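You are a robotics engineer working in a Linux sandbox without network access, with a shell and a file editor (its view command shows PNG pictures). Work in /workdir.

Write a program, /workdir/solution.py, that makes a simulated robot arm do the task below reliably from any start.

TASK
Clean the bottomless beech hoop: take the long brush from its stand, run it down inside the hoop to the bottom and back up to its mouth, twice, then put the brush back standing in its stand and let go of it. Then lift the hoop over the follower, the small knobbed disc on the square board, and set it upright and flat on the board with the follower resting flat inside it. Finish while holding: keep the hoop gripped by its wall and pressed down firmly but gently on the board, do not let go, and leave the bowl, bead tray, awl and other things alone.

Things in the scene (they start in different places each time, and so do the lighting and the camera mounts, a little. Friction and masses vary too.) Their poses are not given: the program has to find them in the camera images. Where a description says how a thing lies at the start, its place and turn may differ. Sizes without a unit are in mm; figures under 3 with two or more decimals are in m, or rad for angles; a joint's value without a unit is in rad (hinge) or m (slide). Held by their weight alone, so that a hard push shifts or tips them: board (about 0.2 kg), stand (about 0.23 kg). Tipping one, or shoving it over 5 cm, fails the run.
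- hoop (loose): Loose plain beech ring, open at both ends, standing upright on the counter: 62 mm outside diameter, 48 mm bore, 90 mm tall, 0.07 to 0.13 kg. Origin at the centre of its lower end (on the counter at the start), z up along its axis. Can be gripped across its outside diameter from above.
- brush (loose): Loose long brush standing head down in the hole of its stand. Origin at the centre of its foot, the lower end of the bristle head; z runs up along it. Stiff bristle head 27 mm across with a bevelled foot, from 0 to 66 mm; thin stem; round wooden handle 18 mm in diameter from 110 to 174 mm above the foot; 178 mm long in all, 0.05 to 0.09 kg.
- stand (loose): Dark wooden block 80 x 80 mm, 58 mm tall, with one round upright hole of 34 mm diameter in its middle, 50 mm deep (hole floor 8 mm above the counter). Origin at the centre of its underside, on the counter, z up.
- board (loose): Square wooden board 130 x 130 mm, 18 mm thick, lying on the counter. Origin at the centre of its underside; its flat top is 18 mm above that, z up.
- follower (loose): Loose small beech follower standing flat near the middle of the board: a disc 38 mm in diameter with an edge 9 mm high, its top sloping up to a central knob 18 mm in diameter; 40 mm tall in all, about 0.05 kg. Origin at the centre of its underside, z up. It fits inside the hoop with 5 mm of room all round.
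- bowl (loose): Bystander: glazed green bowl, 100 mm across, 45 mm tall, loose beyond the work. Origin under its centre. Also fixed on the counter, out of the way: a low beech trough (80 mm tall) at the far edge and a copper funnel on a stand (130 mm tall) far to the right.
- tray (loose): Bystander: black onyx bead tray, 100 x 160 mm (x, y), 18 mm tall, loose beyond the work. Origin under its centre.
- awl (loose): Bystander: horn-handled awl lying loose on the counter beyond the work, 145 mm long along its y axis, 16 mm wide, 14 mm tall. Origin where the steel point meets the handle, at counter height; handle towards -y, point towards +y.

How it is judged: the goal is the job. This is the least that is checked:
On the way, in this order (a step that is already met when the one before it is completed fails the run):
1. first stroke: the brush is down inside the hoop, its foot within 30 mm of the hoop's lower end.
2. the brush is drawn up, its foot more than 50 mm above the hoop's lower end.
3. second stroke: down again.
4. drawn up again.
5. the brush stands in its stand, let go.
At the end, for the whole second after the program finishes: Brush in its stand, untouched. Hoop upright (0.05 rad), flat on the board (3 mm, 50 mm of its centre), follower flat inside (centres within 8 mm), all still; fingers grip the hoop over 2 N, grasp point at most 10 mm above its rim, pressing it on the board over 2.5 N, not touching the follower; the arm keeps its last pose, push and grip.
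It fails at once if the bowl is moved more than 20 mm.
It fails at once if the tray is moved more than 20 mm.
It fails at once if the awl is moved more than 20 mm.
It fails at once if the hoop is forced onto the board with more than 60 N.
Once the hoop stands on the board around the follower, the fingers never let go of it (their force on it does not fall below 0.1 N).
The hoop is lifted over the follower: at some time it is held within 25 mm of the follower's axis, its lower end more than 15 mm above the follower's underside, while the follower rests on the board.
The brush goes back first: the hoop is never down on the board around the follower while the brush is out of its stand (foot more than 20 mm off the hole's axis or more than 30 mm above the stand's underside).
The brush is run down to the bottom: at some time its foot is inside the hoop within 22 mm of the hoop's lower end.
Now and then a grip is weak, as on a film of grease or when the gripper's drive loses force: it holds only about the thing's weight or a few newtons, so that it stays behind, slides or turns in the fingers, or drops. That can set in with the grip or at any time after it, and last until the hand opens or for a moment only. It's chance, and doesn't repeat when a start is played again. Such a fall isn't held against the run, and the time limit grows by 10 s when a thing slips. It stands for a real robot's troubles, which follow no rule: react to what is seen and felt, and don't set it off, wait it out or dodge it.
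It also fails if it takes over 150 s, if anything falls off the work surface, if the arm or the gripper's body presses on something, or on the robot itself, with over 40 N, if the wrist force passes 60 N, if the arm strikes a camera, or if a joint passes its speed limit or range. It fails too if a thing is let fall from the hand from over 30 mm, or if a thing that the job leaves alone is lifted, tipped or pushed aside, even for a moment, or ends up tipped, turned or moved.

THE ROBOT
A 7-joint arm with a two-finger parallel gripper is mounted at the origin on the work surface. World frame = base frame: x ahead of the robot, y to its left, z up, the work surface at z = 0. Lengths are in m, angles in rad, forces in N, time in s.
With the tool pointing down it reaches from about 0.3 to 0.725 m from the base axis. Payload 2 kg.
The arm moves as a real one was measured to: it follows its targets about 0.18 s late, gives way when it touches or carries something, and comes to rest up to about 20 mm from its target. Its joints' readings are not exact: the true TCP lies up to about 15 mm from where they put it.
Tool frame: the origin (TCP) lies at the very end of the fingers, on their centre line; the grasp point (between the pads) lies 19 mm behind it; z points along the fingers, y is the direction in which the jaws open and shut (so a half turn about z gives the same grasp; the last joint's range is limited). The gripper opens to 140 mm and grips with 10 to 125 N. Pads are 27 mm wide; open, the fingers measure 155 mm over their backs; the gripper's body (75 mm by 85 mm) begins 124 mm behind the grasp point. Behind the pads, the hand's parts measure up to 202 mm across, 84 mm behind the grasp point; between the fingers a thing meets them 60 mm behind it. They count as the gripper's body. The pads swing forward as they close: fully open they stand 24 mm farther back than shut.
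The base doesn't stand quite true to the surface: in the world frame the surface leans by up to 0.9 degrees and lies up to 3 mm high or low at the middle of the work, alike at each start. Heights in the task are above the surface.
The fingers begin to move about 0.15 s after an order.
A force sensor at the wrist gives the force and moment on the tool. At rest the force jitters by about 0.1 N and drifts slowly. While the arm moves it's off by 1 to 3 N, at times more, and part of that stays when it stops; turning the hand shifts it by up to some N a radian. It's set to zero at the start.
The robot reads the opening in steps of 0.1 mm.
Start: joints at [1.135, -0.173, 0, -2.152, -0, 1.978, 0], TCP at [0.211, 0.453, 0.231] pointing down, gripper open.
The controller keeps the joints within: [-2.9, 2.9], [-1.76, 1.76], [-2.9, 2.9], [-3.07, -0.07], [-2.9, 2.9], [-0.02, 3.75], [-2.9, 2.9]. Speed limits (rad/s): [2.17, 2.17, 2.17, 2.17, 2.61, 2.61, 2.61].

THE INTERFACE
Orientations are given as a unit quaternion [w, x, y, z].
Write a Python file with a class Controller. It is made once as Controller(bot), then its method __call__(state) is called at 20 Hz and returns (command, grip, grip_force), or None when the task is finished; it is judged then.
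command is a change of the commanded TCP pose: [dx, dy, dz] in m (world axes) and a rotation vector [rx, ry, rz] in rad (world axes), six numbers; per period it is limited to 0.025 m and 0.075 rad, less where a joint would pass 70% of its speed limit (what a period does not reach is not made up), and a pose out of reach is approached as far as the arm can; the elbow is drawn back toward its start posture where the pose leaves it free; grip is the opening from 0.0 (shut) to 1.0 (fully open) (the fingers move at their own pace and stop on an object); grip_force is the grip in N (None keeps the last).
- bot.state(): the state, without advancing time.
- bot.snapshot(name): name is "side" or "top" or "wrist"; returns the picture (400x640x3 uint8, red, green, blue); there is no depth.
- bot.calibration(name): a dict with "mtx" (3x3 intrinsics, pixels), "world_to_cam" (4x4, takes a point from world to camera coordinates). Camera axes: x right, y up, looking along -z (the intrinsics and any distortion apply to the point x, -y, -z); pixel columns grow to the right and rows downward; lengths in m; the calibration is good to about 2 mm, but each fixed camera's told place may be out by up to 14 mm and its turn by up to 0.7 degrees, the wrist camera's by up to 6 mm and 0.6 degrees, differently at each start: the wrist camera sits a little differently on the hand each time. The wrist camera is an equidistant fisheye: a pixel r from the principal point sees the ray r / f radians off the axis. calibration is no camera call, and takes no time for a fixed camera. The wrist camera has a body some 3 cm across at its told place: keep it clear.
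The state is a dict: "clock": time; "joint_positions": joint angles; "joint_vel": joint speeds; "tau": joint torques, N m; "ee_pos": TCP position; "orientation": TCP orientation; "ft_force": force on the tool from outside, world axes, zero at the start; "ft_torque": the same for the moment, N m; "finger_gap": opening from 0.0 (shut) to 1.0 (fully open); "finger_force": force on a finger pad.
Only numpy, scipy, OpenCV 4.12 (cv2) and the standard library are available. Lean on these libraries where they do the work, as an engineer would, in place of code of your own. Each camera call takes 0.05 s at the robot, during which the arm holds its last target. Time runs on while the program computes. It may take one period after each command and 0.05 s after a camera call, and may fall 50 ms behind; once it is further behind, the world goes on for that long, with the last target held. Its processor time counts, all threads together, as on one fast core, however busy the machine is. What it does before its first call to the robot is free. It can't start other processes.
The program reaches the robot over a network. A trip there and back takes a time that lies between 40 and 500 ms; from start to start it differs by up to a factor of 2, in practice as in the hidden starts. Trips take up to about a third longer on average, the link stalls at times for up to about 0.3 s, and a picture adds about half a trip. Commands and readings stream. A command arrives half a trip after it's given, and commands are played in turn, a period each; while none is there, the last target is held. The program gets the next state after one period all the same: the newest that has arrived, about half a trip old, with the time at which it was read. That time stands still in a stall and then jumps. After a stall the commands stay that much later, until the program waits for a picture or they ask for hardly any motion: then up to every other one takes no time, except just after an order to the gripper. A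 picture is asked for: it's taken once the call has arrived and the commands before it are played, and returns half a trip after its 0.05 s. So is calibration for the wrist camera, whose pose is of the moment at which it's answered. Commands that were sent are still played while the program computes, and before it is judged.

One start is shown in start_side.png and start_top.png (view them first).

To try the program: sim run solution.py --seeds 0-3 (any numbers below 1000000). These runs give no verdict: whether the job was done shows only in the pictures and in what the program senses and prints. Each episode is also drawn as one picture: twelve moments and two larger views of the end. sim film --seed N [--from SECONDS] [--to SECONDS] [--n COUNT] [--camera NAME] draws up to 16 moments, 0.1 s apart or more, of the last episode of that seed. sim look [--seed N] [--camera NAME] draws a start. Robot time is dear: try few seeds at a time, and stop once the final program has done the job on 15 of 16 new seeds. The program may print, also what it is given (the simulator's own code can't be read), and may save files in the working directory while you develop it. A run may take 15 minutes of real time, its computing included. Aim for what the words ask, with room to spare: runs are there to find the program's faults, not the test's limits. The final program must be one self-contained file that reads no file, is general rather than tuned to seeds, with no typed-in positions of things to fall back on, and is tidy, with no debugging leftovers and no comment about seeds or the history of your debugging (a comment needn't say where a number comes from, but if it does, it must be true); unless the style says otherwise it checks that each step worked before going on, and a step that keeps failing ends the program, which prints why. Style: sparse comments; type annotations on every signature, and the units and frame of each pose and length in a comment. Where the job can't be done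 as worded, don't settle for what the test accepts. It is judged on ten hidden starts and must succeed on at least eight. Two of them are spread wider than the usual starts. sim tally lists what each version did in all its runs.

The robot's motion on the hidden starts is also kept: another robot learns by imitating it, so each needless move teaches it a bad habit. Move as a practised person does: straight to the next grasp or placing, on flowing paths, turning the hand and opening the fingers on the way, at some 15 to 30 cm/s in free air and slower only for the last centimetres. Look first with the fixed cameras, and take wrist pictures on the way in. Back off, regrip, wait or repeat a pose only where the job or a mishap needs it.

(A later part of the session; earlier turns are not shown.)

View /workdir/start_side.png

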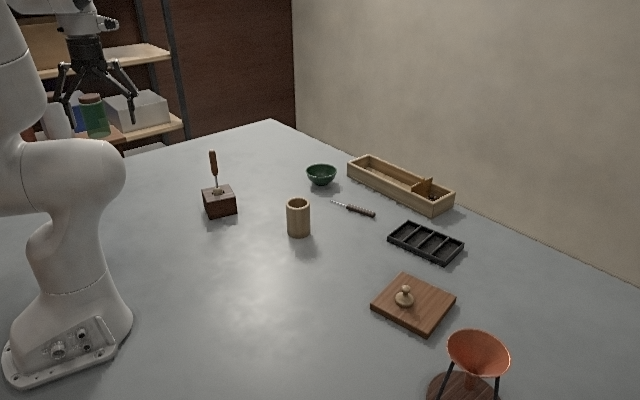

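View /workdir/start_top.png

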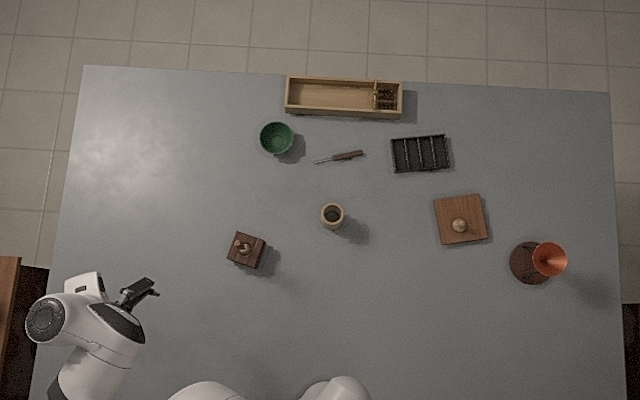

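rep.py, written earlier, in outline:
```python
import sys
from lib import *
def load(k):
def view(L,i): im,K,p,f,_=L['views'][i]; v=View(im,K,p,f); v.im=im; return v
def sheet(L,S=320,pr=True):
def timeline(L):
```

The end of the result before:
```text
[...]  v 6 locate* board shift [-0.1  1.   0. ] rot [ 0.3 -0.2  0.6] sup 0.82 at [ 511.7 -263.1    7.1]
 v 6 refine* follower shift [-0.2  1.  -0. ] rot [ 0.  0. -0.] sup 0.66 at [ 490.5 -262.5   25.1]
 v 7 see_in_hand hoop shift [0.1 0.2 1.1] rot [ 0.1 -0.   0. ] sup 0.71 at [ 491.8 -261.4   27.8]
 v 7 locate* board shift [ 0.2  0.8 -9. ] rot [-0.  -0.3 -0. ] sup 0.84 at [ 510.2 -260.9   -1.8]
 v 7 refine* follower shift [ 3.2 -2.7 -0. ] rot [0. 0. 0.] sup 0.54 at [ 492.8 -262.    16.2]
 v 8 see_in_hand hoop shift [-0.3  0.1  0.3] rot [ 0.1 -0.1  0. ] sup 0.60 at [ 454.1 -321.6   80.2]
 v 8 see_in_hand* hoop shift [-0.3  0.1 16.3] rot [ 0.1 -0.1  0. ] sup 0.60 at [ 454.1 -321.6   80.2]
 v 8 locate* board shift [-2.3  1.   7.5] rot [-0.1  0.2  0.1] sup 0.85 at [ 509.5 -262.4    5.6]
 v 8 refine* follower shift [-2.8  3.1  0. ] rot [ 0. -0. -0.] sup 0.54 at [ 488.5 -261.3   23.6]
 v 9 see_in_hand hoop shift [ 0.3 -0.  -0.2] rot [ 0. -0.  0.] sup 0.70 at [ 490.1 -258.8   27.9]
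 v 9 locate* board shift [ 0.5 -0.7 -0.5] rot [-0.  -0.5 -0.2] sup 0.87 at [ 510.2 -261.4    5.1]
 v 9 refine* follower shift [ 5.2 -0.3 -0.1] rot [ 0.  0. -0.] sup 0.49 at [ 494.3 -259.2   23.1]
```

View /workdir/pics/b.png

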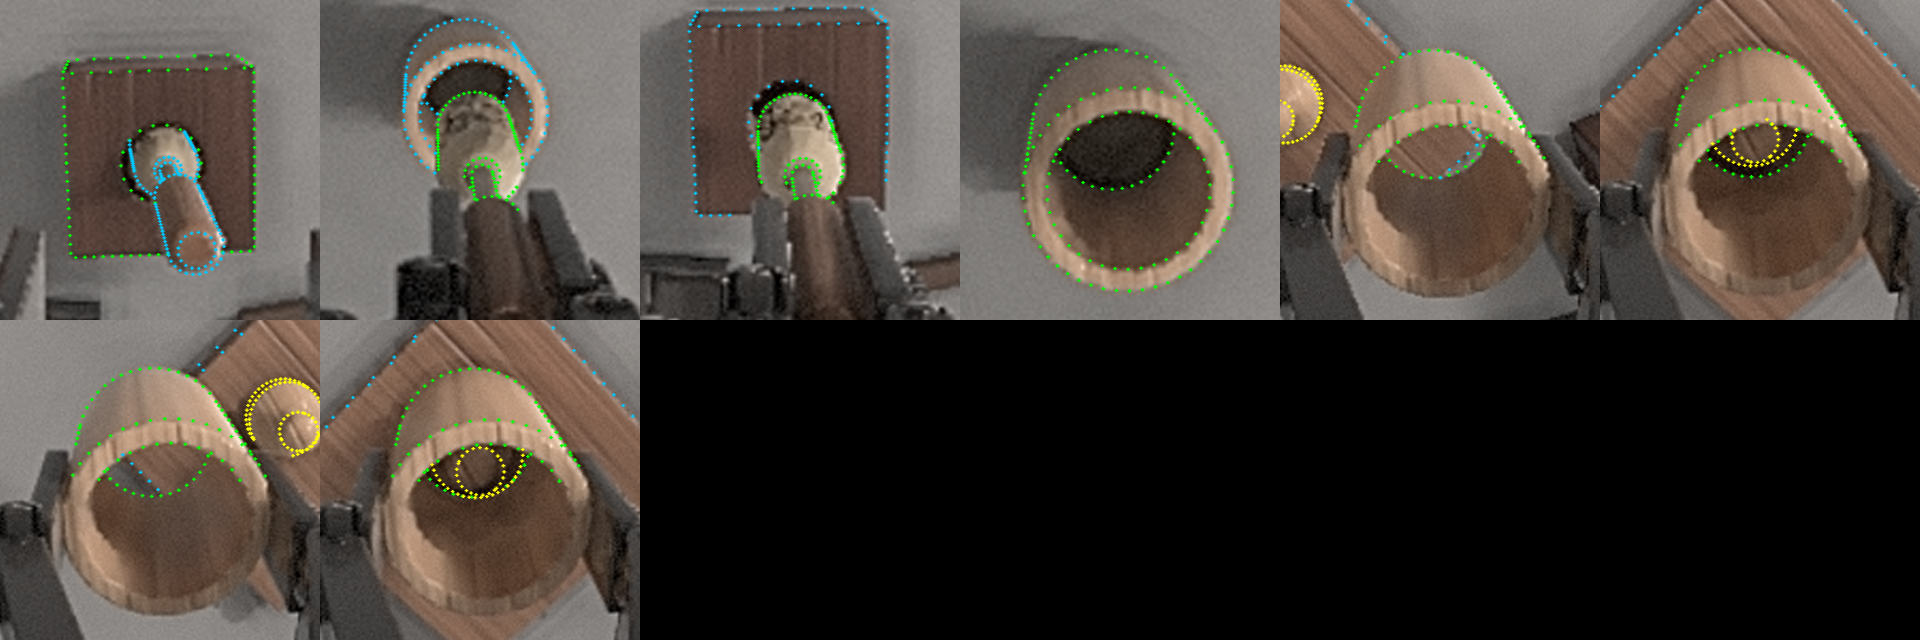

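```bash
cd /workdir; cat > t15.py <<'E'
from rep import *
KNOB=Turned('knob',[(0,25),(5,25),(8.5,29),(9,33),(7.5,38),(4,40),(0,40)],.002)
ims=[]
for k,i in [(str(k),7) for k in range(-7,0)]+[('-1',9)]:
    L=load(k);v=view(L,i);l=L['log'][min(L['views'][i][4],len(L['log'])-1)]
    f=[f for f in L['fits'] if f[0]<=i and f[1]=='hoop'][-1]
    fo=[f for f in L['fits'] if f[0]==i-1 and f[1][:4]=='foll'][-1][6]
    if f[0]!=i:
        pv=view(L,f[0]);h=v.pose@np.linalg.inv(pv.pose)@f[6]
    else: h=f[6]
    oth=[Body(HOOP,h)]
    r=fit_among(v,KNOB,[h],oth,LEVEL,.009)
    print(k,round(r.support,2),np.round((r.pose[:3,3]-h[:3,3])*1e3,1),'pred',np.round((fo[:3,3]-h[:3,3])*1e3,1))
    v.im=np.clip(v.im*2.,0,255).astype(np.uint8)
    ims.append(overlay(v,[Body(KNOB,r.pose)],transform(h,np.array([0,0,.04])),35,400,oth))
save('b.png',grid(ims,4))
E
python3 t15.py
```

View /workdir/pics/b.png

```text
-7 0.63 [-2.1 -2.8  0. ] pred [-0.5  0.   3.3]
-6 0.83 [-4.7  1.9 -0. ] pred [-0.4 -0.9 -6.2]
-5 0.77 [-3.7 -1.9  0. ] pred [-0.9 -0.4  5.8]
-4 0.73 [-2.8  1.1 -0. ] pred [-1.3  0.2 -8.1]
-3 0.7 [-1.3  0.6 -0. ] pred [-1.4 -0.7  1.1]
-2 0.71 [-1.8  1.2 -0. ] pred [ 0.7  0.8 -1.5]
-1 0.86 [-2.7  0.5 -0. ] pred [-1.3 -1.1 -2.7]
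-1 0.71 [-0.8 -2.1 -0. ] pred [-1.6 -2.5 -4.3]
```

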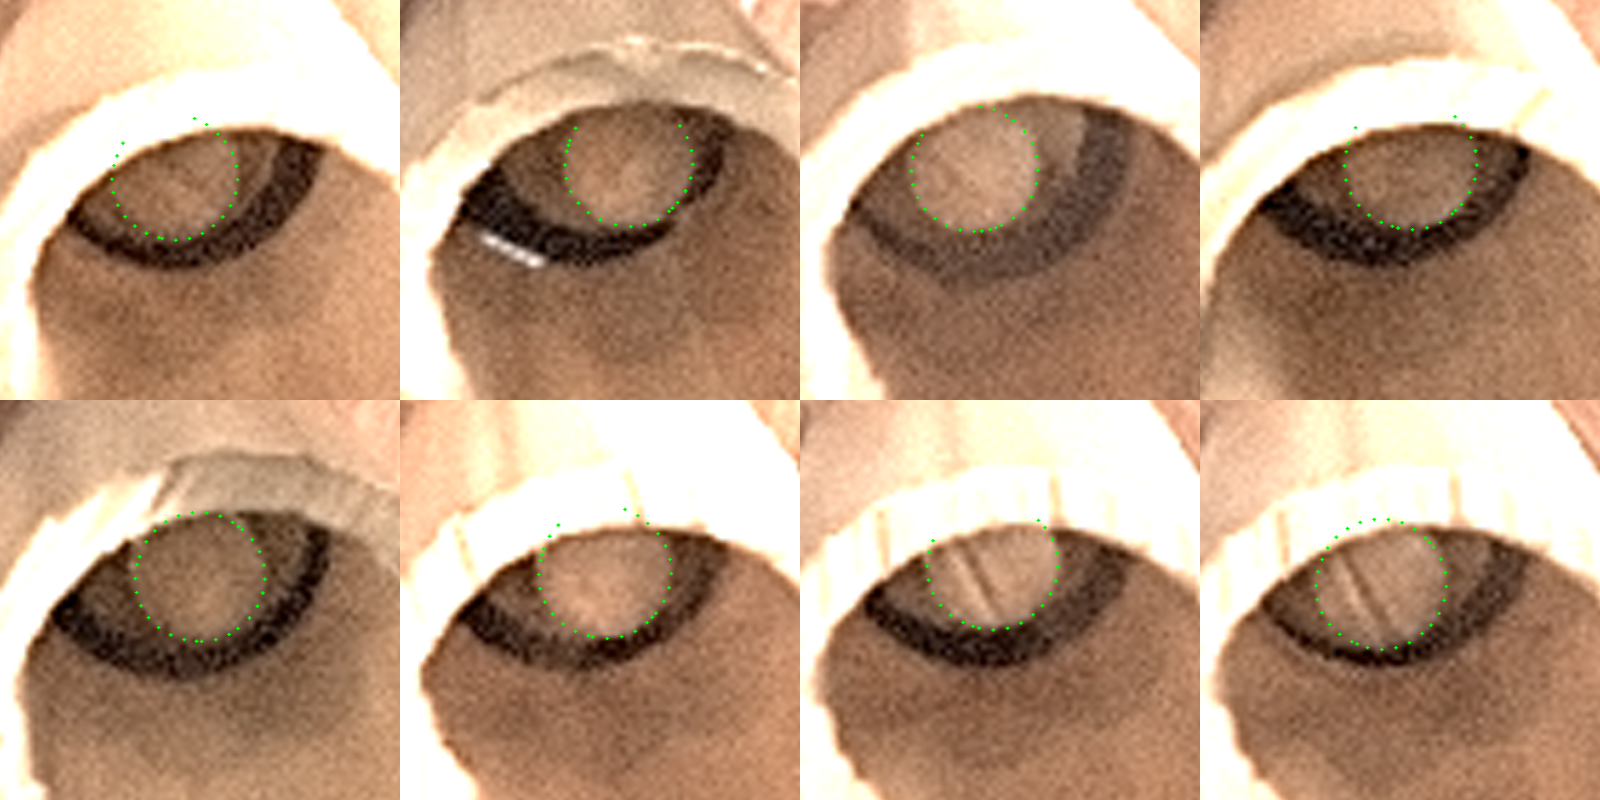

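```bash
cd /workdir; cat > t16.py <<'E'
from rep import *
cases=[]
for k in range(-7,0):
    L=load(str(k));bo=[f for f in L['fits'] if f[1]=='board' and f[0]==6][-1][6];fo=[f for f in L['fits'] if f[1][:4]=='foll' and f[0]==6][-1]
    cases.append((view(L,6),fo[6],[Body(sh(n),p) for n,p in fo[3]]))
    for i in (2,3,4,5):
        v=view(L,i);c=v.project(bo[:3,3])
        if (c<40).any() or (c>[600,300]).any() or np.linalg.norm(bo[:2,3]-v.pose[:2,3])>.33: continue
        b=fit_among(v,BOARD,[bo],[],STANDING,.02)
        if b.support<.6: continue
        f=fit_among(v,FOLLOWER,[b.pose@np.linalg.inv(bo)@fo[6]],[],LEVEL,.006);cases.append((v,f.pose,[]))
        print(k,i,np.round(((np.linalg.inv(b.pose)@f.pose)-(np.linalg.inv(bo)@fo[6]))[:3,3]*1e3,1),round(f.support,2))
def ol(p): return [(0,0),(p[0],0),(p[0],p[1]),(p[2],p[3]),(p[4],p[5]),(p[6],p[7]),(p[6],p[8]),(p[9],40),(0,40)]
def sc(p):
    B=Turned('b',ol(p),.0025);return np.mean([fit(v,Body(B,q),o,LEVEL).support for v,q,o in cases])
p=np.array([19,9,6,20,5,25,9,29,35,5.]);st=np.array([.3,1,1,2,1,1.5,.4,1.5,1.5,1]);b=sc(p);print(len(cases),np.mean([fit(v,Body(FOLLOWER,q),o,LEVEL).support for v,q,o in cases]),b)
for it in range(4):
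    for i in range(len(p)):
        for sg in (1,-1):
            q=p.copy();q[i]+=sg*st[i];c=sc(q)
            if c>b+.002: p,b=q,c;break
    print(p,b)
B=Turned('b',ol(p),.0025)
save('b.png',grid([overlay(v,[Body(B,fit(v,Body(B,q),o,LEVEL).pose)],transform(q,.02*UP),.035/v.pixel_size(q[:3,3]),380,o) for v,q,o in cases][:15],5))
E
python3 t16.py
```

View /workdir/pics/b.png

```text
Traceback (most recent call last):
  File "/workdir/t16.py", line 4, in <module>
    L=load(str(k));bo=[f for f in L['fits'] if f[1]=='board' and f[0]==6][-1][6];fo=[f for f in L['fits'] if f[1][:4]=='foll' and f[0]==6][-1]
                                                                                                             ~~~~^^^^
TypeError: 'float' object is not subscriptable
```

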